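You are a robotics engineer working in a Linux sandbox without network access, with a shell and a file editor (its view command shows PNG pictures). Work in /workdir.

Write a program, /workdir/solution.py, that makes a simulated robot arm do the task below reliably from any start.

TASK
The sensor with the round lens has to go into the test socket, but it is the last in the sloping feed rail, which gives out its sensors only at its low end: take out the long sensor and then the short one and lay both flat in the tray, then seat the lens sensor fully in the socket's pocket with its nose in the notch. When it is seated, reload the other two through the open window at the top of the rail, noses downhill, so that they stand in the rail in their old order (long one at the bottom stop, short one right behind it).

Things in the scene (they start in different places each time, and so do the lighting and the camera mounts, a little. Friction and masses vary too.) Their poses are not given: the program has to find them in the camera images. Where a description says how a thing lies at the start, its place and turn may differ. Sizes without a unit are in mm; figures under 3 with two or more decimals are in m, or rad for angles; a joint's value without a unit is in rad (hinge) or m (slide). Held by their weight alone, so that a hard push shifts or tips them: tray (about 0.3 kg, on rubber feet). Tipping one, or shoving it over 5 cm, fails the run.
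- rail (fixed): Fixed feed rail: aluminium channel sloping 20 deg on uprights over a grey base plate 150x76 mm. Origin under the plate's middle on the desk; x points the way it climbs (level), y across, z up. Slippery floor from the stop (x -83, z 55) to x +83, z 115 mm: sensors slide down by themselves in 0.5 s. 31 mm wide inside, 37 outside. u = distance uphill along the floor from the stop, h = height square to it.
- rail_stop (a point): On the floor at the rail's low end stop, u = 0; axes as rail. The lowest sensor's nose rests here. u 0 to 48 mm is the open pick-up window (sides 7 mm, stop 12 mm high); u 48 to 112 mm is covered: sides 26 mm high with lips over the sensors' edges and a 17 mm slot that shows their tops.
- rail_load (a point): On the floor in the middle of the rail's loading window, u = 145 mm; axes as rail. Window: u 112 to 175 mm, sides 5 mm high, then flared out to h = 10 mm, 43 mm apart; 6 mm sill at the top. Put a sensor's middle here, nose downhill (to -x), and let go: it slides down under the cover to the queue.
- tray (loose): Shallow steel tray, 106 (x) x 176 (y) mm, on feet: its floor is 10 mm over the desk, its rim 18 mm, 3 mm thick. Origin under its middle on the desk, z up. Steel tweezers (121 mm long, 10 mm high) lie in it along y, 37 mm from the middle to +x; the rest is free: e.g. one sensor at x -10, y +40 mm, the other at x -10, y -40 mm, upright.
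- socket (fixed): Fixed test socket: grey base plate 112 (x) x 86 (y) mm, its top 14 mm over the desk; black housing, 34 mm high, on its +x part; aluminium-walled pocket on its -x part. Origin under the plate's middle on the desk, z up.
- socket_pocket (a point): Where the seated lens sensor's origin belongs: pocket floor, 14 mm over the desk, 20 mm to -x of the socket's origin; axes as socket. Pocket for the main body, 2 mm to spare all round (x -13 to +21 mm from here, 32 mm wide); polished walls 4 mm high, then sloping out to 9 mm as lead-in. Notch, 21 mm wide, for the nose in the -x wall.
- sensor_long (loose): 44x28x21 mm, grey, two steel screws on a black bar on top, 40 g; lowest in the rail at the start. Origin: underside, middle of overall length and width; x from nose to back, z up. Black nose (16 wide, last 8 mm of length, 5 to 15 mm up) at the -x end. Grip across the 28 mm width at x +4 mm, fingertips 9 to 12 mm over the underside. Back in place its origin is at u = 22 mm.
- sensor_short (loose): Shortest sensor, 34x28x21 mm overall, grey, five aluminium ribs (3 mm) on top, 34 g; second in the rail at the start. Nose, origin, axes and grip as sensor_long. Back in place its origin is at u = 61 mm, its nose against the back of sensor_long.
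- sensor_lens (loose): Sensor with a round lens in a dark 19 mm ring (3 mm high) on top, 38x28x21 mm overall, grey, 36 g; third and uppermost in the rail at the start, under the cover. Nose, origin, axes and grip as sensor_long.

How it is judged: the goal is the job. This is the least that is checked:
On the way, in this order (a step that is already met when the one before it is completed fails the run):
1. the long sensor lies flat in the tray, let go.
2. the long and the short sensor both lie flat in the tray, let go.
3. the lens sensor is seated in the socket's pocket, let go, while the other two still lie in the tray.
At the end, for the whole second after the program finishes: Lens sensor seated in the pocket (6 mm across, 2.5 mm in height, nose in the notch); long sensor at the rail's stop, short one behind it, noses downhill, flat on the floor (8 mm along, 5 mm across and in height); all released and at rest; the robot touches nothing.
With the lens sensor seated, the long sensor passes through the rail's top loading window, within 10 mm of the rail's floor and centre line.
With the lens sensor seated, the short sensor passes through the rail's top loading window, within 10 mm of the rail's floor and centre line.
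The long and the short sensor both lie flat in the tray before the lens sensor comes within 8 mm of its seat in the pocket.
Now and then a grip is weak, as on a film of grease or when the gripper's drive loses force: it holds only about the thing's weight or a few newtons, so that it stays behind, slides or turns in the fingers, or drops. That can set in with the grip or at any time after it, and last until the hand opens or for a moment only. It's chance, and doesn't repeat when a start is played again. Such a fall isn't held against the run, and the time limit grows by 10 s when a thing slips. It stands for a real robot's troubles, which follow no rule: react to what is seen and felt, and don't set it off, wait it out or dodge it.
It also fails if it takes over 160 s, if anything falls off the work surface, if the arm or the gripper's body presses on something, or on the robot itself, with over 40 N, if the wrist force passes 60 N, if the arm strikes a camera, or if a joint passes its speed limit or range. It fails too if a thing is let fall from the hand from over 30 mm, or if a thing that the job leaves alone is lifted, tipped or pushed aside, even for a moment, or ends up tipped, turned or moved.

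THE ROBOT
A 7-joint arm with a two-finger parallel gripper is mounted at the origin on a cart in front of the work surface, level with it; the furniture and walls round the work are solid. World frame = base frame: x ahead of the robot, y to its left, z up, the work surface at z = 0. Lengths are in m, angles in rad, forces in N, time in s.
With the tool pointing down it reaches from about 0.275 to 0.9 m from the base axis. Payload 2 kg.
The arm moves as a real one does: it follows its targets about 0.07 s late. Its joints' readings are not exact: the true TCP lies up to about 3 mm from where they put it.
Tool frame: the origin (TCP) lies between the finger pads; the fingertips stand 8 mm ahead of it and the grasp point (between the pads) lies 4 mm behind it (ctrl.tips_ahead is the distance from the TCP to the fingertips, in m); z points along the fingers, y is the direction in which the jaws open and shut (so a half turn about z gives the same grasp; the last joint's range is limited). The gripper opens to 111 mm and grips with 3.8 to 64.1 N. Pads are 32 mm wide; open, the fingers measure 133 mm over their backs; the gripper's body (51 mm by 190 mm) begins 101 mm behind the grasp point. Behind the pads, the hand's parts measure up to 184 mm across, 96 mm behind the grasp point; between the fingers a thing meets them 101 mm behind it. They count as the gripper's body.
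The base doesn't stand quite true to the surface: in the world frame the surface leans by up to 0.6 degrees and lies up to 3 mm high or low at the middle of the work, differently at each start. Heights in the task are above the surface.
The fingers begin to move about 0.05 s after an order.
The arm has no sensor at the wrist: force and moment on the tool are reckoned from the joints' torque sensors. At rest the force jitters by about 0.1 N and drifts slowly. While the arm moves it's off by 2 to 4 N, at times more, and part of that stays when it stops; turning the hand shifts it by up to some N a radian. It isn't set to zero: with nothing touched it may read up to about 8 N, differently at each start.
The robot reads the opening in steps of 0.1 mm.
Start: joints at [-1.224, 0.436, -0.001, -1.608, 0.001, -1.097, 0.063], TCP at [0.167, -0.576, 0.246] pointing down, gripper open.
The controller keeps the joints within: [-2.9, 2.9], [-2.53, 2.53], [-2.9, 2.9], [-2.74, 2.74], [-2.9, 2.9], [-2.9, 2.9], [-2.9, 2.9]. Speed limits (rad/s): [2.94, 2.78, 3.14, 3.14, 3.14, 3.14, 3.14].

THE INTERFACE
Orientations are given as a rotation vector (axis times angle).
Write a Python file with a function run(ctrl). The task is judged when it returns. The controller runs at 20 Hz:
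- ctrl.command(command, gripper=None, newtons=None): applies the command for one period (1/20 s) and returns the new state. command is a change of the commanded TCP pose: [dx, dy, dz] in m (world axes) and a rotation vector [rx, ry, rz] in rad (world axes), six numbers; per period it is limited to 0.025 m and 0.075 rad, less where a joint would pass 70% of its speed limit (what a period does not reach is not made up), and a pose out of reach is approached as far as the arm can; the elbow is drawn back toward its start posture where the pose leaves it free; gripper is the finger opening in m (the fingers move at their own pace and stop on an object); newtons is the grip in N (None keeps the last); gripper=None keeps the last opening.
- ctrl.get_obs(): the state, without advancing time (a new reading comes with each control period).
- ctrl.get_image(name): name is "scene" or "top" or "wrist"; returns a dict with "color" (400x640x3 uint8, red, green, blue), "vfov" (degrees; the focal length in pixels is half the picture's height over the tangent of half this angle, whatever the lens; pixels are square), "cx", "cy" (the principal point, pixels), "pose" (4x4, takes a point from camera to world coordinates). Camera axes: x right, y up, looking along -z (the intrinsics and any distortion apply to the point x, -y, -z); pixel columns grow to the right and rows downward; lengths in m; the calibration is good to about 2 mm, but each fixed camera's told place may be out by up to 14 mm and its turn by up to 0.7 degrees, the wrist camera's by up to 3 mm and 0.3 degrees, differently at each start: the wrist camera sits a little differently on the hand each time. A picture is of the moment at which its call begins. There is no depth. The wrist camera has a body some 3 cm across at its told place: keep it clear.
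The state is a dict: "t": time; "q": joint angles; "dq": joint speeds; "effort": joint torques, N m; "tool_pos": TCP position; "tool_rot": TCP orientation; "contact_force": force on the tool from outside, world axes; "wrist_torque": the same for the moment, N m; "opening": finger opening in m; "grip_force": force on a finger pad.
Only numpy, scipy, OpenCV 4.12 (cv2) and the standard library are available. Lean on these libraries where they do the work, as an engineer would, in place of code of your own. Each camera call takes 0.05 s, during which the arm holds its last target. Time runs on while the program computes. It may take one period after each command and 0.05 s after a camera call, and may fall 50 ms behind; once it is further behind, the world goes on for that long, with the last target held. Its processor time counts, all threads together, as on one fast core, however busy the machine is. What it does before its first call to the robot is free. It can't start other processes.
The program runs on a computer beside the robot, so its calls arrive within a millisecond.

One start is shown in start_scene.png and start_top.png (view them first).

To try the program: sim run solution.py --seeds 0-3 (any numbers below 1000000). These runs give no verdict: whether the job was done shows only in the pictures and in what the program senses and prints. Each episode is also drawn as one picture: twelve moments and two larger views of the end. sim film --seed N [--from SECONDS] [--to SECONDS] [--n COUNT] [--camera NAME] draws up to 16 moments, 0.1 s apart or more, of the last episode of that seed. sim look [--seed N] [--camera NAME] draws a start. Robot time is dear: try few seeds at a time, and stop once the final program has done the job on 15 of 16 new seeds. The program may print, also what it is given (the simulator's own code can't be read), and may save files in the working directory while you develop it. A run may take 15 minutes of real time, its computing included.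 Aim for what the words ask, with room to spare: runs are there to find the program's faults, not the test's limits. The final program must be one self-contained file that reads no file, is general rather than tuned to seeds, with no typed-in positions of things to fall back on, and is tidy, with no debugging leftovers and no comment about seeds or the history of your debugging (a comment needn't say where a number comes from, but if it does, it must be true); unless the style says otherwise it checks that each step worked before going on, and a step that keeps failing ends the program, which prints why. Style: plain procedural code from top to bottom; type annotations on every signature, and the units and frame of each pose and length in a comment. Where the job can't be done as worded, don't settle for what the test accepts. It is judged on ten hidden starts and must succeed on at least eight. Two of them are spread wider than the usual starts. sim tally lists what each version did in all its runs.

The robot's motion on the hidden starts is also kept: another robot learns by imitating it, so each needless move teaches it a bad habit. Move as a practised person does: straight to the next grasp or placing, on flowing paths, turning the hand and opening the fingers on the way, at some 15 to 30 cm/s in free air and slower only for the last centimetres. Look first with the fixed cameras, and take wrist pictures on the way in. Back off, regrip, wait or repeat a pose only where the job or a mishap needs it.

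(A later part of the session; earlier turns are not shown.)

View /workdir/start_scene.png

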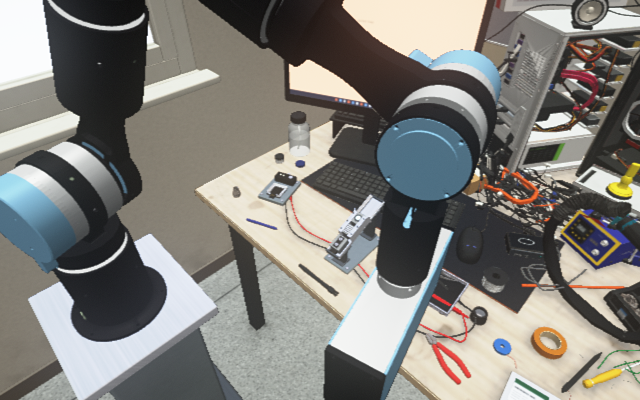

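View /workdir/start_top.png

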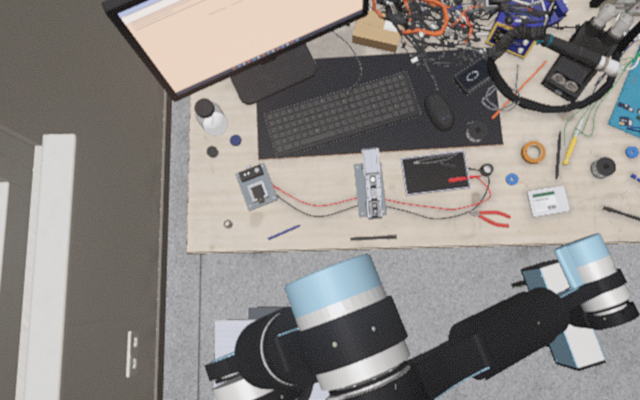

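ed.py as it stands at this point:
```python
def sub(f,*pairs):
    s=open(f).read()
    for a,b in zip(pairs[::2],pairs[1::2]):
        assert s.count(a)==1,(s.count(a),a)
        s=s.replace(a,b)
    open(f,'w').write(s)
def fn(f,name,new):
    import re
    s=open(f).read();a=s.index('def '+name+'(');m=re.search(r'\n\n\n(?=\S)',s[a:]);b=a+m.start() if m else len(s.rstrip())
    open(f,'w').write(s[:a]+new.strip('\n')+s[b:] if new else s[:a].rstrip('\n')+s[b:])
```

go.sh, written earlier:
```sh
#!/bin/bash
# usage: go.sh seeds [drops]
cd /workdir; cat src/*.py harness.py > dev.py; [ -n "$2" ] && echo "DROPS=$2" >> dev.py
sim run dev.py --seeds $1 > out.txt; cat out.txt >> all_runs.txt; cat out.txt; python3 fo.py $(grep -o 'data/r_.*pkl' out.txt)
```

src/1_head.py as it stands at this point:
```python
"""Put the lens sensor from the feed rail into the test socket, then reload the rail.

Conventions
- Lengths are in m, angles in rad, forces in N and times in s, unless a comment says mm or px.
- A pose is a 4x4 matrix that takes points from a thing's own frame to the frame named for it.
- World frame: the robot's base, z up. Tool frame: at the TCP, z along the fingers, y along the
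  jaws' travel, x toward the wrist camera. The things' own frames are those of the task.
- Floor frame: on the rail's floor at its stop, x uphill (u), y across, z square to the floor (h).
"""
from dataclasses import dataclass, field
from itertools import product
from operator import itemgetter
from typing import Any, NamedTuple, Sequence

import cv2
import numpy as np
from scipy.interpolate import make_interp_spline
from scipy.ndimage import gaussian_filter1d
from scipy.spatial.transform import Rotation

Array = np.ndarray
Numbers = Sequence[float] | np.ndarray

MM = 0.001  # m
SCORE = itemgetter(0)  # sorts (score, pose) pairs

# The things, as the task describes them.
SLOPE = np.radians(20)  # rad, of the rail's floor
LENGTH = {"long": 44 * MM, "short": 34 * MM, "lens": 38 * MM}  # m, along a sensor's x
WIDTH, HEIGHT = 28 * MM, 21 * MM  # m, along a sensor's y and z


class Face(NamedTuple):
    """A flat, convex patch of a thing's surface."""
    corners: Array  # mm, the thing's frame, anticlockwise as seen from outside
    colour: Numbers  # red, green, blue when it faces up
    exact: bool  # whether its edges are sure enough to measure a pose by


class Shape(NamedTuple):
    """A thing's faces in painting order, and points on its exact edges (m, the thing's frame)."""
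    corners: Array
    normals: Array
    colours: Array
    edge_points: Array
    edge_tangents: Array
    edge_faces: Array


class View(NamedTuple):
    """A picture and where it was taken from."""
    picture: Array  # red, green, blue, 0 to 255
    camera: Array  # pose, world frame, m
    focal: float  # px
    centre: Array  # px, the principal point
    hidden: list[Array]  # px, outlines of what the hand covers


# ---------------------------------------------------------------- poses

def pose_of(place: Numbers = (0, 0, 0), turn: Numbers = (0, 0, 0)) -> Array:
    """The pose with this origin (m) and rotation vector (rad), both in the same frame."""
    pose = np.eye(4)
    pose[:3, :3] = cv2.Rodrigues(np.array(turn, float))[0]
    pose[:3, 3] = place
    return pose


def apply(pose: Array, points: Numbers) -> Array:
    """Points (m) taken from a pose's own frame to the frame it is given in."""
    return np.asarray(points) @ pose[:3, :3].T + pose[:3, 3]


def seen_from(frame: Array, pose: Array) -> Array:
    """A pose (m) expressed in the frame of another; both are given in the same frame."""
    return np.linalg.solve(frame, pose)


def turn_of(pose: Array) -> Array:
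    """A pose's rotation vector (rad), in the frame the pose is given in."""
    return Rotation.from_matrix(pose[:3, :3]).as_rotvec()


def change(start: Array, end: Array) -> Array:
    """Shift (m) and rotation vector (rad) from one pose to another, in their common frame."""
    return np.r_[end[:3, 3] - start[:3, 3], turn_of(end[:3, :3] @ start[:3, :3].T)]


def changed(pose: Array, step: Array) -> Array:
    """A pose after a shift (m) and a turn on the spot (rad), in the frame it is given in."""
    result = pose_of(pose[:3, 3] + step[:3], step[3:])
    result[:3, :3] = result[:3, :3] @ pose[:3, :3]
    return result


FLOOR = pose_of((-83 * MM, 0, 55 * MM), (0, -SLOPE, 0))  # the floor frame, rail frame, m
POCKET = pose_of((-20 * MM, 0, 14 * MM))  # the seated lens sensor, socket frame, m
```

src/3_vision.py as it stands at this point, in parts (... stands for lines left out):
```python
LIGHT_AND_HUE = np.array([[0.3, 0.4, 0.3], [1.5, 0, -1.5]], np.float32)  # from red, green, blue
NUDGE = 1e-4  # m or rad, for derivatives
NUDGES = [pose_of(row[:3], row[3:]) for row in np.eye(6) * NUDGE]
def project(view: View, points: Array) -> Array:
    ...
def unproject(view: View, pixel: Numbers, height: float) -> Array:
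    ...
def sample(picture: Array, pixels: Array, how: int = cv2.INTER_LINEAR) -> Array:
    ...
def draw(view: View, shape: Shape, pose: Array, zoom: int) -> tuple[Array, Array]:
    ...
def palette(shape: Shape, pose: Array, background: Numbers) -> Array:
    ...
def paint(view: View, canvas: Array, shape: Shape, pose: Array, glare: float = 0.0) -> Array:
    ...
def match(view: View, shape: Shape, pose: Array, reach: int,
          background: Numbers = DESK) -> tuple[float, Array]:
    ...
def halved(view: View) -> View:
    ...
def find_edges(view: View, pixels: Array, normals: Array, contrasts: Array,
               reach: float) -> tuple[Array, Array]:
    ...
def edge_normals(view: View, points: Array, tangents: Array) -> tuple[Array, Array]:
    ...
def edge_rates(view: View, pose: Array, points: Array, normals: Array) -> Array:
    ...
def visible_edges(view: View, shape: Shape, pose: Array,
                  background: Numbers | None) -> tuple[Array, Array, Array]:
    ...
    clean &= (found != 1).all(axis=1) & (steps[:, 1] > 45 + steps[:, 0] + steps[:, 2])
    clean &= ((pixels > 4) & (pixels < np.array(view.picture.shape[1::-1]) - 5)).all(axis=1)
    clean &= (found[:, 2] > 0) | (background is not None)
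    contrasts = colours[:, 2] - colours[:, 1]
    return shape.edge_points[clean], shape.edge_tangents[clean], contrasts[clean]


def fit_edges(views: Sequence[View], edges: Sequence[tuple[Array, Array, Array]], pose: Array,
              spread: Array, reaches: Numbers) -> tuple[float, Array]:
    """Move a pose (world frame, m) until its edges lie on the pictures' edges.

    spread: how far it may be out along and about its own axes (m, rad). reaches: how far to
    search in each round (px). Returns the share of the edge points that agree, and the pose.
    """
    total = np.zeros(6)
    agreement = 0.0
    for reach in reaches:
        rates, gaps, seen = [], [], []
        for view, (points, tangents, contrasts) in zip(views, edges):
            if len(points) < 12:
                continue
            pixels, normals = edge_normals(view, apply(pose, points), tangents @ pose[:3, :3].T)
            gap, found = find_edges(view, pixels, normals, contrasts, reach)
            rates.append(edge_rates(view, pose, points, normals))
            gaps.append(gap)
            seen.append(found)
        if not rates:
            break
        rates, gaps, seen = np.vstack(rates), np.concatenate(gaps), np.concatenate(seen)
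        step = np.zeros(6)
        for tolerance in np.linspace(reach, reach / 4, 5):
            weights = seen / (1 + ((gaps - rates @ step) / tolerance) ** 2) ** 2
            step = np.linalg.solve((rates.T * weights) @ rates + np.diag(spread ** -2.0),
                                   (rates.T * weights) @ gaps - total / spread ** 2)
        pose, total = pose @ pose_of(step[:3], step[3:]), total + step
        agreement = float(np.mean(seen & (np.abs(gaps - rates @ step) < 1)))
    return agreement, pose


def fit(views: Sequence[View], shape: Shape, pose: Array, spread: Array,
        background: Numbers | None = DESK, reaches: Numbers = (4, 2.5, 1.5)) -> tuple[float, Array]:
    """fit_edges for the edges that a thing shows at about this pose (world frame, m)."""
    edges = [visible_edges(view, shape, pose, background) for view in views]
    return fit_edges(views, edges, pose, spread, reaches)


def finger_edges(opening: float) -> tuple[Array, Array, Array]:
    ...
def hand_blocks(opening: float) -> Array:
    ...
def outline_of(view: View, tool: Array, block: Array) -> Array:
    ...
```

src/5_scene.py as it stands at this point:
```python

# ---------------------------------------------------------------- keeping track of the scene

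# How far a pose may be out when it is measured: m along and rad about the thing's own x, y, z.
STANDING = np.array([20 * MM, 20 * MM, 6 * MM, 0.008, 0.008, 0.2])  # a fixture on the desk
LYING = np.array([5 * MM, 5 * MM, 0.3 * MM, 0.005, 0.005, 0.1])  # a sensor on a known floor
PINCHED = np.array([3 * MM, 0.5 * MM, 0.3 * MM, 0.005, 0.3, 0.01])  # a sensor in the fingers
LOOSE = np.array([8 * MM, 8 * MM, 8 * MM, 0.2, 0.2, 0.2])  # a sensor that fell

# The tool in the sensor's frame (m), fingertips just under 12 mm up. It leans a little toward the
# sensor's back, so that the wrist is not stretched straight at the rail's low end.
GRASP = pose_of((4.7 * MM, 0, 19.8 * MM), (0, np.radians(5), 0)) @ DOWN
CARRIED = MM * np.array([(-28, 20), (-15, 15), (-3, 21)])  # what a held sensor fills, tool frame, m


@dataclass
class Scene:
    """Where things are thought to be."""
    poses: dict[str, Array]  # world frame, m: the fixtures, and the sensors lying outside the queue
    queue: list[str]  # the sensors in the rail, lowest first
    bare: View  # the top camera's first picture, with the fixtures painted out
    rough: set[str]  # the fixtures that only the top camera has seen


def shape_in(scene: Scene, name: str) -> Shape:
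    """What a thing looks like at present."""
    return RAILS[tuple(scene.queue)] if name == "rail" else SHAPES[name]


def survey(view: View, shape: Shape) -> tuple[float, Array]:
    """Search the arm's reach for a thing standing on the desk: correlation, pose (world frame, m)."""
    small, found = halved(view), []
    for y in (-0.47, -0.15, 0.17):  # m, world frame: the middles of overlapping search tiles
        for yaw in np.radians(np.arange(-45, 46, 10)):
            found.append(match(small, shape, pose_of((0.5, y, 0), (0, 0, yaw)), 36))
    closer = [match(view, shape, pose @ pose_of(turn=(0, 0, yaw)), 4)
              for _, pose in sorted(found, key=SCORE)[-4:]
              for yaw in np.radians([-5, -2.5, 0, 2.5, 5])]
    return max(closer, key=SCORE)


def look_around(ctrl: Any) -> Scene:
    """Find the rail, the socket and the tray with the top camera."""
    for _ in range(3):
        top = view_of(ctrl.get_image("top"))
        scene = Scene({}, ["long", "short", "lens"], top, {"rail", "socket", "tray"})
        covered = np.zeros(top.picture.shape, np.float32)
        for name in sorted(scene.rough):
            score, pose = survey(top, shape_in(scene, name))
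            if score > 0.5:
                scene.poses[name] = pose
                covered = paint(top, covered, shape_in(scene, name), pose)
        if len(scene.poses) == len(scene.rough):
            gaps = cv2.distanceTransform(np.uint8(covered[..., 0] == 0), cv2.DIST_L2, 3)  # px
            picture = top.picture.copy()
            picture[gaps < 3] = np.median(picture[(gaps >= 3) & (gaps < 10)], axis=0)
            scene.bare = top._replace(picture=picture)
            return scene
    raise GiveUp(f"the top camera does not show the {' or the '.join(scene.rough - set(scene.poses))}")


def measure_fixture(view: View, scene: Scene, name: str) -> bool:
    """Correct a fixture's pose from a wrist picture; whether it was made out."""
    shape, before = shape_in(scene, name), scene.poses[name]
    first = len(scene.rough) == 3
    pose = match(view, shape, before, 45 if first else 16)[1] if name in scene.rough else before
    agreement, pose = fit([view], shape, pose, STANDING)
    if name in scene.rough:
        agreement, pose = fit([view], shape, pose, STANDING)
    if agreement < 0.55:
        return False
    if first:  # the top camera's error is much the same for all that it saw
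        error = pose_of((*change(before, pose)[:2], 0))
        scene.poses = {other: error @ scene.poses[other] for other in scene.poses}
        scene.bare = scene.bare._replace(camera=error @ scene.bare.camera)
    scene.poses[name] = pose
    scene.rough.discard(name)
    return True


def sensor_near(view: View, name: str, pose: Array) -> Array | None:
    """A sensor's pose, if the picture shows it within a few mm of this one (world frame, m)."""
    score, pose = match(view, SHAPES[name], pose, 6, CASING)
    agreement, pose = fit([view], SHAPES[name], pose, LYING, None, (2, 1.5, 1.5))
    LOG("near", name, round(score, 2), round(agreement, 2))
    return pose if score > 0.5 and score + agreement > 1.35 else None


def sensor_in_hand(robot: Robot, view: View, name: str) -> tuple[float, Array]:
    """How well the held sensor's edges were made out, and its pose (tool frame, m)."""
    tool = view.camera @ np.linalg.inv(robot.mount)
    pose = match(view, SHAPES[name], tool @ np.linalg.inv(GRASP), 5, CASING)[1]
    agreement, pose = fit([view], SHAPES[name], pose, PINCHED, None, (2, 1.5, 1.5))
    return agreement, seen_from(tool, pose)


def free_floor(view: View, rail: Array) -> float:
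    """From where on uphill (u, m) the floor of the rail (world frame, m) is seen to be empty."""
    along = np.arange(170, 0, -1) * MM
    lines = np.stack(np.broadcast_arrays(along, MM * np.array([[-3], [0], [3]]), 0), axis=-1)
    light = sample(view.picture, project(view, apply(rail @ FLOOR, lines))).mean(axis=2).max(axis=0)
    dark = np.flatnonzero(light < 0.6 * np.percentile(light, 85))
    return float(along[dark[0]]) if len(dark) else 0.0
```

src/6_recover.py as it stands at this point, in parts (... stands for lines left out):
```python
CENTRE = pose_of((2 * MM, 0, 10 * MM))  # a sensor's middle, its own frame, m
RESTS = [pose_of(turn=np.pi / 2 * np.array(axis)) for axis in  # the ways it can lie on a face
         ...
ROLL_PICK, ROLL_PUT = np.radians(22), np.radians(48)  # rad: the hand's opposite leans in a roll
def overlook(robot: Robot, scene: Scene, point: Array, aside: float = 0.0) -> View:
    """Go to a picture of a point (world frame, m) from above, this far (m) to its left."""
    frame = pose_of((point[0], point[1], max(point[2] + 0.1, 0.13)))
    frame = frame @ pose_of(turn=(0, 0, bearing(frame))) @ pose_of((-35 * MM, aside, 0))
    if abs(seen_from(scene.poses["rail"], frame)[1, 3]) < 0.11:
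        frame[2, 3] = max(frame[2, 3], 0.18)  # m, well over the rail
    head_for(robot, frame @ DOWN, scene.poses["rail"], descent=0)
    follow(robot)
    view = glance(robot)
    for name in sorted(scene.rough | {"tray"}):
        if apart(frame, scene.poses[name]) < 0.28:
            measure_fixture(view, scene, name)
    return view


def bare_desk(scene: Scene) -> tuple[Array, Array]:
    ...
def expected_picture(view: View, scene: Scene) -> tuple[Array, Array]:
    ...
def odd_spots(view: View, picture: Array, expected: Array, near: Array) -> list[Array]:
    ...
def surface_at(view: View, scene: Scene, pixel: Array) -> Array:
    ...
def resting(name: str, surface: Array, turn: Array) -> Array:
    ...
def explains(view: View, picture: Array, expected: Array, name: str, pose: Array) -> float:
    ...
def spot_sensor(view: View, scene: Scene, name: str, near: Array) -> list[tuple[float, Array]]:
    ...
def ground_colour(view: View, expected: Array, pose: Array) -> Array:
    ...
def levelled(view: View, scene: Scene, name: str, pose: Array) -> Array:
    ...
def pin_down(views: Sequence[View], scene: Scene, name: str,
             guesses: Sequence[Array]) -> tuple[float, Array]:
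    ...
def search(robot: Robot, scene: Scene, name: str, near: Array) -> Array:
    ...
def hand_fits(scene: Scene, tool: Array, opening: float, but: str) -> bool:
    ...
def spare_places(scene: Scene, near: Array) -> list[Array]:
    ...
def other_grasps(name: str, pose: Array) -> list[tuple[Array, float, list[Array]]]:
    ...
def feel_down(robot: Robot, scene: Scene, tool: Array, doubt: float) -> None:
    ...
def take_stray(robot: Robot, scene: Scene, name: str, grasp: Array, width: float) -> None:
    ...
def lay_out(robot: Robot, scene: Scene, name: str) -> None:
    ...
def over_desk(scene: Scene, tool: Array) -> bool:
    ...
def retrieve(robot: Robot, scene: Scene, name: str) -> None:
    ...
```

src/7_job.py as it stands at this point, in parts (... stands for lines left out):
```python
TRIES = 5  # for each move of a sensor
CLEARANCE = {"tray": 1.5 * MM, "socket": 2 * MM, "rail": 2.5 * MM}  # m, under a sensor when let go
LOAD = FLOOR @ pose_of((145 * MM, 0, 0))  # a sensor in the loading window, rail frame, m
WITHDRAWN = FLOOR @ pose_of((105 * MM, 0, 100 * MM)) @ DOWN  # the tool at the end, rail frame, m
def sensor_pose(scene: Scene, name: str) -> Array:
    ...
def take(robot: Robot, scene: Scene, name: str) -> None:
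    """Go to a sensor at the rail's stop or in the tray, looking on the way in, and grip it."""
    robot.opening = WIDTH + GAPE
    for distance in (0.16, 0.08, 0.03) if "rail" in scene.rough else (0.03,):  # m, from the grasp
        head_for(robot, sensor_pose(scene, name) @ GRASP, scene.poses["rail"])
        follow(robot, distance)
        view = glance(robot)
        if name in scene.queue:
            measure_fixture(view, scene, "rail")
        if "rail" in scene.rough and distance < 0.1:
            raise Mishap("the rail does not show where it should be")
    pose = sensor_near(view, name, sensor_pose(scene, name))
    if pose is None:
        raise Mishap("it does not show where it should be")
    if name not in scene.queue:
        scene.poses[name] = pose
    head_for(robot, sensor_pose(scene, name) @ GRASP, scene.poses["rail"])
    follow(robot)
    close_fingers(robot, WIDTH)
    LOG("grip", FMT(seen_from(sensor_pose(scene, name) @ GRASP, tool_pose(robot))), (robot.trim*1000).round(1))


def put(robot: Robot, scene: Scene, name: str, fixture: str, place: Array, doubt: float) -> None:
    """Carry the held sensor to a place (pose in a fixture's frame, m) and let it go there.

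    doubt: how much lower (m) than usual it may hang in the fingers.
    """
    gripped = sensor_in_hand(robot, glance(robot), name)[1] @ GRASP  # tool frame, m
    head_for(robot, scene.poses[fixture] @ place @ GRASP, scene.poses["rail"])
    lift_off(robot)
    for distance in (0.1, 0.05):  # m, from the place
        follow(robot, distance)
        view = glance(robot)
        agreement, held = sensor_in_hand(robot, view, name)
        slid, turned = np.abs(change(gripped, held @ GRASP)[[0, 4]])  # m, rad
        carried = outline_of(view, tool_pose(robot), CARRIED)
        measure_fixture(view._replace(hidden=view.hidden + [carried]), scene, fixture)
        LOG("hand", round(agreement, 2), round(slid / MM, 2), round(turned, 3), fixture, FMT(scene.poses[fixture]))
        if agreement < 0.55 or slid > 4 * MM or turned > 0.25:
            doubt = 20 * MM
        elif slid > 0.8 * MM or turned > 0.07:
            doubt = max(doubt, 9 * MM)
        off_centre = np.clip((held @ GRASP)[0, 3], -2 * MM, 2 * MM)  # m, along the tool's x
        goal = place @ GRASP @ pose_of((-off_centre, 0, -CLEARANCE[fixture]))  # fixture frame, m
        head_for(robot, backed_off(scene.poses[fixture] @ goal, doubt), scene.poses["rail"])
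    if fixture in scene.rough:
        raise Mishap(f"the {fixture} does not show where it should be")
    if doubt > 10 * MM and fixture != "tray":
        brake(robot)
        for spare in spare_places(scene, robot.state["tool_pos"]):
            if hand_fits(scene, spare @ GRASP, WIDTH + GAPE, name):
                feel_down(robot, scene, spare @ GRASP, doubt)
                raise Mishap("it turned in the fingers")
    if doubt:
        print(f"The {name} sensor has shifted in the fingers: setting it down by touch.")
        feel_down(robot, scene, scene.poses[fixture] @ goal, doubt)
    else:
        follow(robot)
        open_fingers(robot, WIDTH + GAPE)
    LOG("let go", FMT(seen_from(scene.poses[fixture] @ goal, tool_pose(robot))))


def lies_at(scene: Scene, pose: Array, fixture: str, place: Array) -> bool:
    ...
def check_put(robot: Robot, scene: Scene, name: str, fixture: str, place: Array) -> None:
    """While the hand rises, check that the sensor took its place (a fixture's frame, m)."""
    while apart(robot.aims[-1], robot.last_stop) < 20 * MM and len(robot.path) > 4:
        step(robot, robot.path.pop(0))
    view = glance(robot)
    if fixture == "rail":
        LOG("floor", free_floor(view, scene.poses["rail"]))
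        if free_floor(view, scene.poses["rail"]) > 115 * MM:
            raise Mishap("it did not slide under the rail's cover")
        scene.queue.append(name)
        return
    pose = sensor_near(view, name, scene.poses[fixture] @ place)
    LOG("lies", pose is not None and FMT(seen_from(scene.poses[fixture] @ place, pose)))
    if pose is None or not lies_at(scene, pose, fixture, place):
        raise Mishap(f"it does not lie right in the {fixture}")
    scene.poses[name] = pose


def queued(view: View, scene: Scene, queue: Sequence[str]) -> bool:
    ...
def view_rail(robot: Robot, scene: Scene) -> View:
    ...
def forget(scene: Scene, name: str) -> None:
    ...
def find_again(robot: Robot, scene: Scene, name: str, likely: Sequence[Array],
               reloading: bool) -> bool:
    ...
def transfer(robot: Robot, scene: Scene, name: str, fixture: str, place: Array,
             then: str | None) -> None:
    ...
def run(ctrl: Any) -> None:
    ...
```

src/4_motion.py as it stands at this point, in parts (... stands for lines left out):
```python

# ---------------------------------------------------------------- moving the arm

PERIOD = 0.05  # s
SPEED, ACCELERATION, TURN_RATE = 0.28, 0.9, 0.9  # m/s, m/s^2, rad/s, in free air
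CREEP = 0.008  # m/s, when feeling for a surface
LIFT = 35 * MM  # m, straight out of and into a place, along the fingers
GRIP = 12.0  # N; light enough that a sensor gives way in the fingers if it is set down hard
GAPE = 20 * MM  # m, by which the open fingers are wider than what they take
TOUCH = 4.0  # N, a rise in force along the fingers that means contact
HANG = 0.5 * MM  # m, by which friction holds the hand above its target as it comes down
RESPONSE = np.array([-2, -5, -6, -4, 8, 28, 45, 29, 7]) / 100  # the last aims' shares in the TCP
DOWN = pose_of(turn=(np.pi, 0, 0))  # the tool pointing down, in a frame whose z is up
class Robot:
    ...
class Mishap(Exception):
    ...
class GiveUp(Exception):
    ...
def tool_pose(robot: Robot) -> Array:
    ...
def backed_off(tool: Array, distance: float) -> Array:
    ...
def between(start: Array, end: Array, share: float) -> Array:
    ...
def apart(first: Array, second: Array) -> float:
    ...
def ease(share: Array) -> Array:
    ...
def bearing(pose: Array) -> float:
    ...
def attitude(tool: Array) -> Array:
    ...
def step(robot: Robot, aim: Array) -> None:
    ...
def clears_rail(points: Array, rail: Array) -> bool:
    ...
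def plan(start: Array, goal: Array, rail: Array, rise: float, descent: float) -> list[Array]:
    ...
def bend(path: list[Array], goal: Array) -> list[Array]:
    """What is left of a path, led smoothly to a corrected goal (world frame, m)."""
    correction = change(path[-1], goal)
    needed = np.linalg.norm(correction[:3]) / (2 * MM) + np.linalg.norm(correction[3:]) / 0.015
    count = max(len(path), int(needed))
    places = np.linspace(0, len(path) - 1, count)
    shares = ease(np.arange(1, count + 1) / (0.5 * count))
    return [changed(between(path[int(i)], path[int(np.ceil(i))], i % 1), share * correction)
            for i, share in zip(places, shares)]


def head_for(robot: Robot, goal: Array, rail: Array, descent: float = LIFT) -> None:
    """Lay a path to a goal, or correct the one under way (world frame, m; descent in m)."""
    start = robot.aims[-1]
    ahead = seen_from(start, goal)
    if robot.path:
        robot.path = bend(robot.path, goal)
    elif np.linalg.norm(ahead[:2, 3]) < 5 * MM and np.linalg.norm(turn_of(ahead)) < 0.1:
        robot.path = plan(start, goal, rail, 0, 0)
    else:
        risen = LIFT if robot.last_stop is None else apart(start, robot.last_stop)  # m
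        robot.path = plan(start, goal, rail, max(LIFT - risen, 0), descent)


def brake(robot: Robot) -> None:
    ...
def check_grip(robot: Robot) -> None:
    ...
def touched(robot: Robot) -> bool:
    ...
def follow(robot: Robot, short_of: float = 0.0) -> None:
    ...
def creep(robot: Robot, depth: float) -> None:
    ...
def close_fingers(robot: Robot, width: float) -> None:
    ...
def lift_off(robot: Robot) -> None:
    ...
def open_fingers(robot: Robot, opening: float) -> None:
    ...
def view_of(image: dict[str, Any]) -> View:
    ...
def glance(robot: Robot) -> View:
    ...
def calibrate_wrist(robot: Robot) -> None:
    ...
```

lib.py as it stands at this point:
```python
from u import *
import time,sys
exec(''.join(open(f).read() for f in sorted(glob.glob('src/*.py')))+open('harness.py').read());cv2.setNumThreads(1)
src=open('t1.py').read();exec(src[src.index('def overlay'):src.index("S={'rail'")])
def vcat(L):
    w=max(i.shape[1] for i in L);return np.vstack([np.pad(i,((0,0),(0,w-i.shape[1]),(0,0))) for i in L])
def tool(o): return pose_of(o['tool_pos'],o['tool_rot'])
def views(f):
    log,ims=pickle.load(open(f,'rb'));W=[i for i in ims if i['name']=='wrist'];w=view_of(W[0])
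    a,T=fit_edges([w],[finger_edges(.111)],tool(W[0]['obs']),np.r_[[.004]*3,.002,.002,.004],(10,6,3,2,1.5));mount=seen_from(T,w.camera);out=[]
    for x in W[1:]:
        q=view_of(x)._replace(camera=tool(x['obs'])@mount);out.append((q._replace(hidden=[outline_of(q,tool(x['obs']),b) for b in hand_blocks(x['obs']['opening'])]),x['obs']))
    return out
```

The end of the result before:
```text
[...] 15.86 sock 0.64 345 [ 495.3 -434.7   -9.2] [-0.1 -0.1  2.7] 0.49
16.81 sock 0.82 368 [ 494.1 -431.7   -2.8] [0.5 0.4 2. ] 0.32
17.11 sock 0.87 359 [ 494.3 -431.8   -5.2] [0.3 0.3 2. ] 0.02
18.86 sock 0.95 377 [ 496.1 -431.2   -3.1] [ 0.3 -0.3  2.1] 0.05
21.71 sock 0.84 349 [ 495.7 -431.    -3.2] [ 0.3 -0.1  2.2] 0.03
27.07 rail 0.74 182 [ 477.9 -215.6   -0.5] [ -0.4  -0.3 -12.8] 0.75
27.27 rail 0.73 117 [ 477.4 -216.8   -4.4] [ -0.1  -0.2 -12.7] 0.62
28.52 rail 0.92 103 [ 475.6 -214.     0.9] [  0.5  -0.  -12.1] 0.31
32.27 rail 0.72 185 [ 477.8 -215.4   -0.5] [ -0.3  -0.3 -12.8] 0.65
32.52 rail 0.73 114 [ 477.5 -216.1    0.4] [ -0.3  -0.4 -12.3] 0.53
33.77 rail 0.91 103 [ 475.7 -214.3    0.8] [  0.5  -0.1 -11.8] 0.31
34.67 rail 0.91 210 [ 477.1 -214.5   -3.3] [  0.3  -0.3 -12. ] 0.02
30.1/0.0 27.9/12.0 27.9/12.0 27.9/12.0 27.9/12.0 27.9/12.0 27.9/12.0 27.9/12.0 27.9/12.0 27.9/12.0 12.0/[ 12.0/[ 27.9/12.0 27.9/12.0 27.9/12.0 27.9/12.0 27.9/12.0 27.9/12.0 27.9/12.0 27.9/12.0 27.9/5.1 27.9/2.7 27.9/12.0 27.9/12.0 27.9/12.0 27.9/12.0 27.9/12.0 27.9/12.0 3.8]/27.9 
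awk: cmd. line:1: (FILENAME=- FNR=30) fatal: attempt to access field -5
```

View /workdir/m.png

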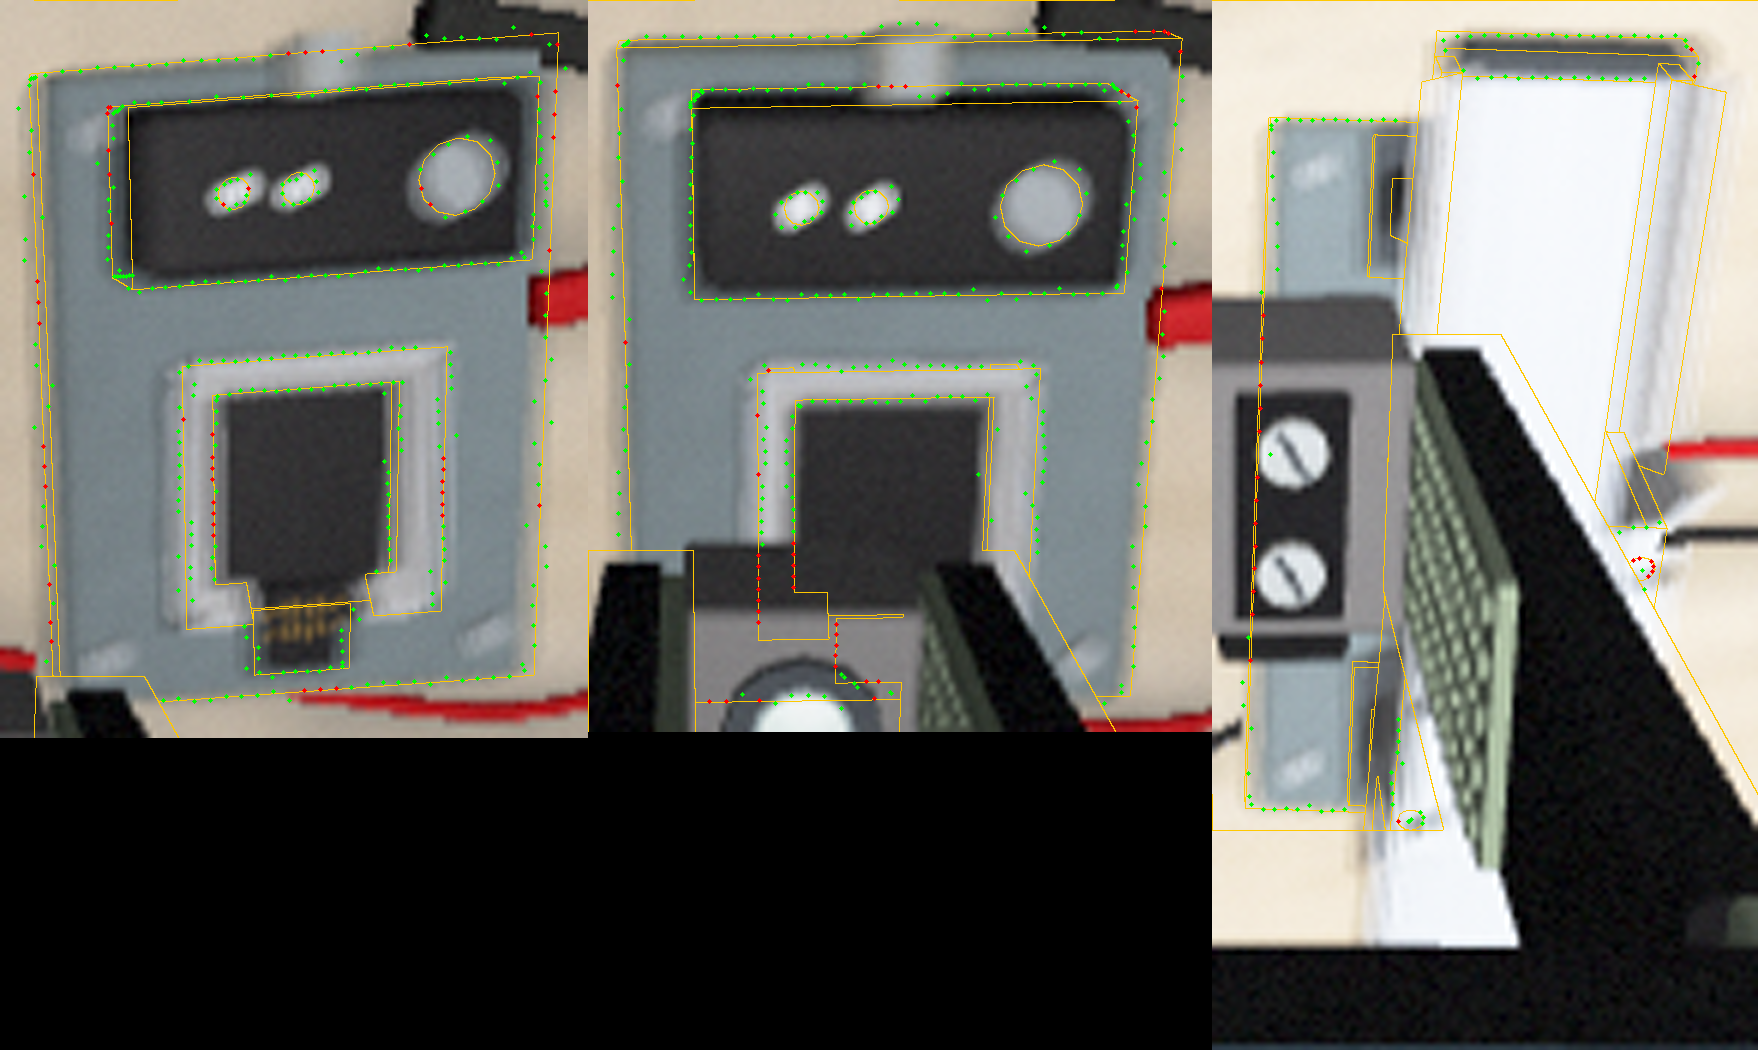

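```bash
cd /workdir; cat > t8.py <<'E'
from lib import *
class C:
    def __init__(s,im):s.im=im
    def get_image(s,n):return s.im
for f in sorted(glob.glob('data/r_*'))[2:]:
    log,ims=pickle.load(open(f,'rb'));sc=look_around(C(ims[0]));T=np.array([l[0]['t'] for l in log]);P=np.array([l[0]['tool_pos'] for l in log]);r=[]
    for v,o in views(f):
        measure_fixture(v,sc,'rail');a,p=fit([v],shape_in(sc,'rail'),sc.poses['rail'],STANDING);i=np.argmin(abs(T-o['t']));r.append((p,(P[i]-P[i-1])*20,a))
        if o['opening']<.03:break
    print(f,' | '.join(f"v{(v*1000).round()} d{(change(r[-1][0],p)[:3]*1000).round(1)} {a:.2f}" for p,v,a in r[:-1]),'%.2f'%r[-1][2])
E
python3 t8.py
```

```text
data/r_218858024.pkl v[139. 231. -93.] d[-2.5  0.9  0.9] 0.94 | v[ 135.   81. -197.] d[-1.1  0.3  0.6] 0.93 0.86
data/r_218944001.pkl v[ 85. 265. -68.] d[-5.9  2.4  0.7] 0.93 | v[ 69.  60. -96.] d[-3.7  0.6  1.2] 0.93 0.89
data/r_218950106.pkl v[177. 137. -73.] d[-1.7  1.4  1.2] 0.83 | v[ 113.   62. -205.] d[-1.  -0.   0.3] 0.86 0.85
data/r_218951770.pkl v[150. 203. -81.] d[-2.1  0.5  0.7] 0.86 | v[ 132.   75. -196.] d[-1.2 -0.1  0.6] 0.85 0.81
data/r_218956498.pkl v[105. 246. -71.] d[-3.5  3.7 -0.1] 0.84 | v[  99.  130. -155.] d[-1.5  1.4 -0.3] 0.88 0.82
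data/r_219144078.pkl v[150. 203. -80.] d[-2.7  0.3  1.6] 0.84 | v[ 156.  120. -170.] d[-1.9 -0.   1.1] 0.87 | v[  84.   27. -183.] d[-1.8 -0.3  1.4] 0.83 0.75
data/r_219151957.pkl v[-21. 277. -51.] d[-5.8  1.8 -0.5] 0.92 | v[ -11.  268. -121.] d[-4.1 -0.1  0.6] 0.92 | v[  45.   88. -138.] d[-2.5 -0.   0.6] 0.92 0.87
data/r_219267096.pkl v[  5. 277. -59.] d[-3.2  2.4  0. ] 0.86 | v[   3.  287. -121.] d[-2.   1.1  0.1] 0.90 | v[  14.   97. -175.] d[-1.   0.1 -0.3] 0.92 0.89
data/r_219268134.pkl v[-24. 276. -56.] d[-4.1  2.1 -0.5] 0.95 | v[ -12.  283. -121.] d[-3.2  0.2  0.7] 0.94 | v[  12.   91. -173.] d[-1.9 -0.   0.6] 0.92 0.84
data/r_219274888.pkl v[147. 231. -81.] d[-0.6  2.9  0.5] 0.64 | v[ 121.  131. -172.] d[ 0.7  2.4 -1.4] 0.58 | v[  52.   13. -195.] d[-0.4  0.3 -1.5] 0.84 0.87
```

```bash
cd /workdir; python3 - <<'E'
from ed import *
sub('src/1_head.py','''

# ---------------------------------------------------------------- poses''','''

class Fit(NamedTuple):
    """A pose measured by edges."""
    agreement: float  # the share of the edge points that lie on edges in the pictures
    pose: Array  # world frame, m
    spread: Array  # how far it may be out: m along and rad about its own x, y, z


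# ---------------------------------------------------------------- poses''')
f='src/3_vision.py'
fn(f,'fit_edges','''
def fit_edges(views: Sequence[View], edges: Sequence[tuple[Array, Array, Array]], pose: Array,
              spread: Array, reaches: Numbers) -> Fit:
    """Move a pose (world frame, m) until its edges lie on the pictures' edges.

    spread: how far it may be out along and about its own axes (m, rad).
    reaches: how far to search in each round (px).
    """
    usable = [(view, *each) for view, each in zip(views, edges) if len(each[0]) >= 12]
    if not usable:
        return Fit(0.0, pose, spread)
    total = np.zeros(6)
    for reach in reaches:
        measured = []
        for view, points, tangents, contrasts in usable:
            pixels, normals = edge_normals(view, apply(pose, points), tangents @ pose[:3, :3].T)
            measured.append((edge_rates(view, pose, points, normals),
                             *find_edges(view, pixels, normals, contrasts, reach)))
        rates, gaps, seen = (np.concatenate(column) for column in zip(*measured))
        shift = np.zeros(6)
        for tolerance in np.linspace(reach, reach / 3, 5):
            misses = np.abs(gaps - rates @ shift)  # px
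            noise = np.clip(5 * np.median(misses), 1, 4)  # px; neighbouring points err together
            weights = seen / (noise * (1 + (misses / tolerance) ** 2)) ** 2
            variance = np.linalg.inv((rates.T * weights) @ rates + np.diag(spread ** -2.0))
            shift = variance @ ((rates.T * weights) @ gaps - total / spread ** 2)
        pose, total = pose @ pose_of(shift[:3], shift[3:]), total + shift
    agreement = np.mean(seen & (np.abs(gaps - rates @ shift) < 1))
    return Fit(float(agreement), pose, np.sqrt(np.diag(variance)))
''')
sub(f,'(4, 2.5, 1.5)) -> tuple[float, Array]:','(4, 2.5, 2)) -> Fit:')
import re
for f in ('src/4_motion.py','src/5_scene.py','src/6_recover.py'):
    s=open(f).read();s=re.sub(r'agreement, (pose|tool) = fit',r'agreement, \1, _ = fit',s);open(f,'w').write(s)
f='src/5_scene.py'
fn(f,'measure_fixture','''
def measure_fixture(view: View, scene: Scene, name: str) -> None:
    """Correct a fixture's pose from a wrist picture, if it can be made out there."""
    shape, pose = shape_in(scene, name), scene.poses[name]
    if name in scene.measured:
        found = fit([view], shape, pose, np.hypot(scene.measured[name], DRIFT))
    else:
        slid = match(view, shape, pose, 16 if scene.measured else 45)[1]
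        turned = fit([view], shape, slid, LYING, reaches=(6, 4)).pose
        found = fit([view], shape, turned, STANDING)
    LOG("fix", name, round(found.agreement, 2), FMT(found.pose), (found.spread / MM).round(1)[:3])
    if found.agreement < 0.45:
        return
    if not scene.measured:  # the top camera's error is much the same for all that it saw
        error = pose_of(change(pose, found.pose)[:3])
        scene.poses = {other: error @ scene.poses[other] for other in scene.poses}
        scene.bare = scene.bare._replace(camera=error @ scene.bare.camera)
    scene.poses[name], scene.measured[name] = found.pose, found.spread
''')
sub(f,"    rough: set[str]  # the fixtures that only the top camera has seen","    measured: dict[str, Array]  # the fixtures that the wrist camera has seen, and their spreads",
'{"rail", "socket", "tray"})','{})','sorted(scene.rough):','FIXTURES:','len(scene.rough):','len(FIXTURES):',
'''    raise GiveUp(f"the top camera does not show the {' or the '.join(scene.rough - set(scene.poses))}")''','''    missing = " or the ".join(name for name in FIXTURES if name not in scene.poses)
    raise GiveUp(f"the top camera does not show the {missing}")''',
'''STANDING = np.array([20 * MM, 20 * MM, 6 * MM, 0.008, 0.008, 0.2])  # a fixture on the desk
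''','''STANDING = np.array([9 * MM, 9 * MM, 3 * MM, 0.008, 0.008, 0.1])  # a fixture on the desk
DRIFT = np.array([4 * MM, 4 * MM, 0.5 * MM, 0.002, 0.002, 0.01])  # the same, from look to look
''','# a sensor on a known floor','# a thing on a known floor','# How far a pose','FIXTURES = ("rail", "socket", "tray")\n\n# How far a pose')
sub('src/6_recover.py','''    for name in sorted(scene.rough | {"tray"}):
''','''    for name in FIXTURES:
''')
f='src/7_job.py';s=open(f).read().replace('" in scene.rough','" not in scene.measured').replace('fixture in scene.rough','fixture not in scene.measured');open(f,'w').write(s)
sub(f,'(0.1, 0.05):','(0.085, 0.028):','''            doubt = max(doubt, 9 * MM)
''','''            doubt = max(doubt, 3 * MM + 3 * slid + 25 * MM * turned)
''','if doubt > 10 * MM and','if doubt >= 20 * MM and',', fixture, FMT(scene.poses[fixture]))',')',', (robot.trim*1000).round(1))',')',
'''    gripped = sensor_in_hand(robot, glance(robot), name)[1] @ GRASP  # tool frame, m
''','''    gripped = sensor_in_hand(robot, glance(robot), name)[1] @ GRASP  # tool frame, m
''','''        return
    pose = sensor_near(view, name, scene.poses[fixture] @ place)''','''        return
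    measure_fixture(view, scene, fixture)
    pose = sensor_near(view, name, scene.poses[fixture] @ place)''')
sub('src/4_motion.py','''    needed = np.linalg.norm(correction[:3]) / (2 * MM) + np.linalg.norm(correction[3:]) / 0.015
    count = max(len(path), int(needed))''','''    size = np.linalg.norm(correction[:3]) + 0.1 * np.linalg.norm(correction[3:])  # m
    count = max(len(path), int(6 * np.sqrt(size / MM)))''',"LIFT = 35 * MM  # m, straight out of and into a place, along the fingers","LIFT, ENTRY = 35 * MM, 42 * MM  # m, straight out of and into a place, along the fingers","descent: float = LIFT","descent: float = ENTRY")
sub('lib.py','a,T=fit_edges','a,T,_=fit_edges')
E
./go.sh 19,18 | grep -v 'floor'
```

```text
seed 19: ran (31.54 s, 0.49 s of it while the program computed)
  peaks (forces smoothed over 0.04 s; joint_speed as a share of its limit): {'wrist_N': 14.17, 'joint_speed': 0.3}
  printed:
      2.14 fix rail 0.52 [ 476.5 -211.9   -1. ] [  0.   -0.1 -11.5] [1.1 1.3 2.3]
      2.49 fix rail 0.63 [ 477.6 -212.    -1.8] [  0.1  -0.1 -11.7] [0.9 0.7 1.8]
      2.79 fix rail 0.84 [ 477.2 -214.3   -4.1] [  0.4  -0.2 -11.9] [0.4 0.3 0.6]
      2.79 near long 0.71 1.0
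      3.69 grip [0.4 0.3 0. ] [-0.   0.1  0. ]
      5.44 fix tray 0.62 [493.1 116.3  -1.9] [ 0. -0. -1.] [0.6 0.5 1.2]
      5.44 hand 0.98 0.39 0.002
      5.79 fix tray 0.85 [493.1 114.7  -3.5] [ 0.3 -0.1 -0.9] [0.2 0.1 0.4]
      5.79 hand 1.0 0.46 0.004
      6.54 let go [ 0.   0.4 -0.2] [0. 0. 0.]
      6.89 fix tray 0.52 [492.8 114.   -3.5] [ 0.3 -0.1 -0.9] [0.4 0.8 0.6]
      6.89 near long 0.84 0.94
      6.89 lies [-1.5 -0.6  0. ] [ 0.  0. -0.]
      8.54 fix rail 0.83 [ 477.4 -214.7   -3.7] [  0.4  -0.3 -11.9] [0.4 0.2 0.5]
      8.54 near short 0.9 1.0
      9.44 grip [ 0.  -0.3  0.4] [ 0. -0. -0.]
      10.94 fix tray 0.64 [492.6 116.7  -3.4] [ 0.3 -0.1 -0.8] [0.6 0.8 0.7]
      10.94 hand 1.0 0.43 0.008
      11.29 fix tray 0.79 [493.4 114.4  -2.4] [ 0.4 -0.3 -1.1] [0.2 0.1 0.3]
      11.29 hand 1.0 0.55 0.007
      11.99 let go [0.4 0.4 0.5] [ 0. -0.  0.]
      12.34 fix tray 0.63 [492.8 115.3  -2.1] [ 0.4 -0.3 -1. ] [0.2 0.2 0.4]
      12.34 near short 0.9 0.98
      12.34 lies [ 0.1 -2.   0. ] [ 0.   0.  -0.2]
      13.79 fix rail 0.81 [ 477.6 -214.5   -3.6] [  0.3  -0.3 -11.9] [0.3 0.2 0.5]
      13.79 near lens 0.94 1.0
      14.64 grip [ 0.1 -0.   0.4] [-0. -0. -0.]
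      15.94 fix socket 0.56 [ 497.3 -433.8   -2.1] [ 0.  -0.1  2.4] [0.5 0.9 2.2]
      15.94 hand 0.98 0.28 0.004
      16.34 fix socket 0.82 [ 494.9 -432.2   -4.7] [0.2 0.  2.1] [0.4 0.2 1. ]
      16.34 hand 0.98 0.5 0.023
      17.14 let go [0.  0.6 0.1] [-0.1 -0.1 -0. ]
      17.49 fix socket 0.76 [ 494. -432.   -4.] [0.2 0.1 2.1] [0.3 0.2 0.7]
      17.49 near lens 0.93 0.98
      17.49 lies [-0.3 -0.5 -0. ] [-0.  -0.  -0.6]
      19.99 near long 0.83 1.0
      20.84 grip [-0.1  0.1  0.7] [ 0.  -0.1  0. ]
      22.54 fix rail 0.65 [ 477.5 -217.3   -3.6] [  0.4  -0.4 -12. ] [0.4 0.6 0.6]
      22.54 hand 1.0 0.2 0.007
      22.99 fix rail 1.0 [ 477.5 -214.9   -3.5] [  0.4  -0.4 -11.9] [0.4 0.4 0.8]
      22.99 hand 0.99 0.28 0.016
      23.64 let go [ 0.1 -0.4 -0.3] [ 0.  -0.1  0. ]
      25.49 near short 0.91 1.0
      26.34 grip [-0.  -0.   0.8] [ 0.  -0.1  0. ]
      27.84 fix rail 0.86 [ 477.4 -218.4   -3.4] [  0.4  -0.4 -12. ] [0.4 0.7 0.8]
      27.84 hand 1.0 0.26 0.009
      28.24 fix rail 1.0 [ 477.3 -214.9   -3.5] [  0.4  -0.4 -12.1] [0.4 0.4 0.9]
      28.24 hand 1.0 0.29 0.006
      28.94 let go [ 0.1 -0.7 -0.1] [ 0.  -0.1  0. ]
      30.19 fix rail 0.91 [ 477.1 -214.4   -3.3] [  0.4  -0.4 -11.8] [0.3 0.3 0.7]
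      30.19 near long 0.68 1.0
    Done: the lens sensor is seated and the rail is reloaded.
    data/r_219568947.pkl
seed 18: ran (33.85 s, 0.7 s of it while the program computed)
  peaks (forces smoothed over 0.04 s; joint_speed as a share of its limit): {'wrist_N': 17.07, 'joint_speed': 0.44}
  printed:
      3.60 fix rail 0.81 [541.1 151.9   0.3] [  0.1  -0.2 -11.3] [0.6 0.7 1.4]
      3.95 fix rail 0.76 [542.2 151.2   0.3] [  0.   -0.1 -11.1] [0.5 0.5 0.9]
      4.25 fix rail 0.92 [543.  149.4   0.2] [  0.1  -0.2 -11.2] [0.4 0.2 0.4]
      4.25 near long 0.75 1.0
      5.10 grip [ 0.1  0.3 -0.1] [0.  0.  0.1]
      7.05 fix tray 0.8 [ 527.6 -241.9   -2.9] [ 0.1 -0.   6.7] [0.4 0.3 0.9]
      7.05 hand 0.98 0.25 0.002
      7.45 fix tray 0.73 [ 526.4 -241.8   -2.9] [0.2 0.  6.8] [0.3 0.2 0.4]
      7.45 hand 1.0 0.28 0.002
      8.15 let go [-0.1  0.4 -1.8] [-0. -0.  0.]
      8.50 fix tray 0.5 [ 526.2 -242.    -2.9] [0.2 0.  6.7] [0.5 0.5 0.6]
      8.50 near long 0.85 1.0
      8.50 lies [-1.2 -0.6  0. ] [0.  0.  0.1]
      10.45 fix rail 0.91 [542.9 150.    0.1] [  0.2  -0.2 -11.2] [0.3 0.2 0.4]
      10.45 near short 0.9 1.0
      11.30 grip [-0.4  0.2  0.5] [ 0. -0.  0.]
      13.05 fix tray 0.83 [ 528.7 -241.6   -2.3] [-0.  -0.1  6.8] [0.3 0.3 0.6]
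      13.05 hand 1.0 0.29 0.008
      13.45 fix tray 0.73 [ 527.8 -241.7   -2.9] [ 0.1 -0.1  6.7] [0.3 0.4 0.6]
      13.45 hand 1.0 0.35 0.006
      14.05 let go [ 0.2  0.  -1. ] [-0.  -0.1 -0. ]
      14.40 fix tray 0.69 [ 527.5 -242.2   -2.4] [ 0.  -0.2  6.6] [0.3 0.3 0.5]
      14.40 near short 0.9 0.97
      14.40 lies [-0.4  0.4  0. ] [0.  0.  0.6]
      16.10 fix rail 0.89 [542.8 150.2   0.1] [  0.2  -0.2 -11.1] [0.3 0.2 0.4]
      16.10 near lens 0.93 1.0
      16.95 grip [-1.  -0.2  0.9] [ 0.  -0.1 -0. ]
      19.40 fix socket 0.76 [ 514.8 -421.9   -2.2] [0.1 0.2 3.9] [0.3 0.4 1. ]
      19.40 hand 1.0 0.11 0.0
      19.80 fix socket 0.88 [ 513.7 -420.5   -2. ] [0.3 0.3 3.8] [0.2 0.2 0.6]
      19.80 hand 0.98 0.14 0.003
      20.55 let go [ 0.1  0.4 -0.2] [-0.1 -0.1 -0. ]
      20.90 fix socket 0.84 [ 513.2 -420.4   -1.5] [0.3 0.4 3.7] [0.2 0.2 0.4]
      20.90 near lens 0.92 1.0
      20.90 lies [-0.3 -0.3 -0. ] [ 0.  -0.   0.1]
      21.80 near long 0.84 1.0
      22.65 grip [-0.1  0.3  0.5] [-0.  -0.1  0. ]
      24.55 fix rail 0.82 [541.4 150.9   0.3] [  0.2  -0.2 -11.2] [0.4 0.5 0.6]
      24.55 hand 0.99 0.17 0.001
      24.95 fix rail 1.0 [542.2 149.2   0.4] [  0.2  -0.2 -11.3] [0.4 0.4 0.6]
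      24.95 hand 1.0 0.21 0.004
      25.65 let go [0.1 0.1 0.3] [-0.  -0.1  0. ]
      27.70 near short 0.92 1.0
      28.50 grip [ 0.1 -0.2  0.4] [-0.  -0.1 -0. ]
      30.15 fix rail 0.81 [541.6 151.    0.5] [  0.2  -0.3 -11.3] [0.5 0.6 0.7]
      30.15 hand 1.0 0.2 0.001
      30.55 fix rail 1.0 [542.3 149.1   0.6] [  0.1  -0.3 -11.3] [0.4 0.3 0.7]
      30.55 hand 1.0 0.27 0.008
      31.25 let go [0.4 0.4 0.4] [-0.  -0.1  0. ]
      32.50 fix rail 0.91 [542.2 148.9   0.6] [  0.1  -0.3 -11.2] [0.5 0.4 0.8]
      32.50 near long 0.66 0.96
    Done: the lens sensor is seated and the rail is reloaded.
    data/r_219573581.pkl
seed 18 drawn, picture: /workdir/pics/film_19_18.png
seed 19 drawn, picture: /workdir/pics/film_19_19.png
2 run
data/r_219568947.pkl
  3.64 [-2.8  2.2  9.4] 27.9 16.3
  3.69 [-1.9  1.6  5.8] 27.9 14.9
  6.39 [ 0.1 -0.7 11.9] 27.9 12.0
  6.44 [-0.3 -1.4  5.9] 27.9 12.0
  9.39 [-3.4  0.5  8.2] 27.9 15.8
  9.44 [-3.6 -0.   8.1] 27.9 15.8
  9.54 [-3.3  0.   8.1] 27.9 15.7
  14.59 [-3.   1.9 10.6] 27.9 16.5
  14.64 [-2.9  2.2 10.5] 27.9 16.5
  14.74 [-2.8  2.2 10.5] 27.9 16.4
  16.99 [-1.5  1.   8.9] 27.9 15.7
  17.04 [-2.   1.3  9.8] 27.9 16.0
  17.09 [-2.2  1.8 10.4] 27.9 16.2
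  17.14 [-0.  -1.3  8.8] 34.2 3.9
  23.54 [-3.   4.5 11.6] 27.9 18.1
  23.59 [-3.6  4.8 11.4] 27.9 18.2
  23.64 [-2.7  1.6  9. ] 34.2 4.4
  28.79 [-4.1  2.4  9.7] 27.9 17.5
  28.84 [-5.1  4.  12.9] 27.9 19.0
  28.89 [-5.9  4.2 13.3] 27.9 19.4
  28.94 [-4.5  1.1 10.8] 34.2 5.6
data/r_219573581.pkl
  8.00 [ 0.   2.3 21.1] 27.9 12.0
  8.05 [-2.   1.7 13.9] 27.9 12.0
  13.90 [-0.6  3.6 16. ] 27.9 12.0
  13.95 [-0.7  4.8 18.9] 27.9 12.0
  14.00 [0.2 2.2 8.9] 27.9 12.0
  20.40 [-0.1  1.9  8. ] 27.9 16.0
  20.45 [-0.   2.3 13.2] 27.9 18.6
  20.50 [-0.7  2.3 12.9] 27.9 18.4
  20.55 [ 0.3 -0.  10.7] 34.2 5.1
```

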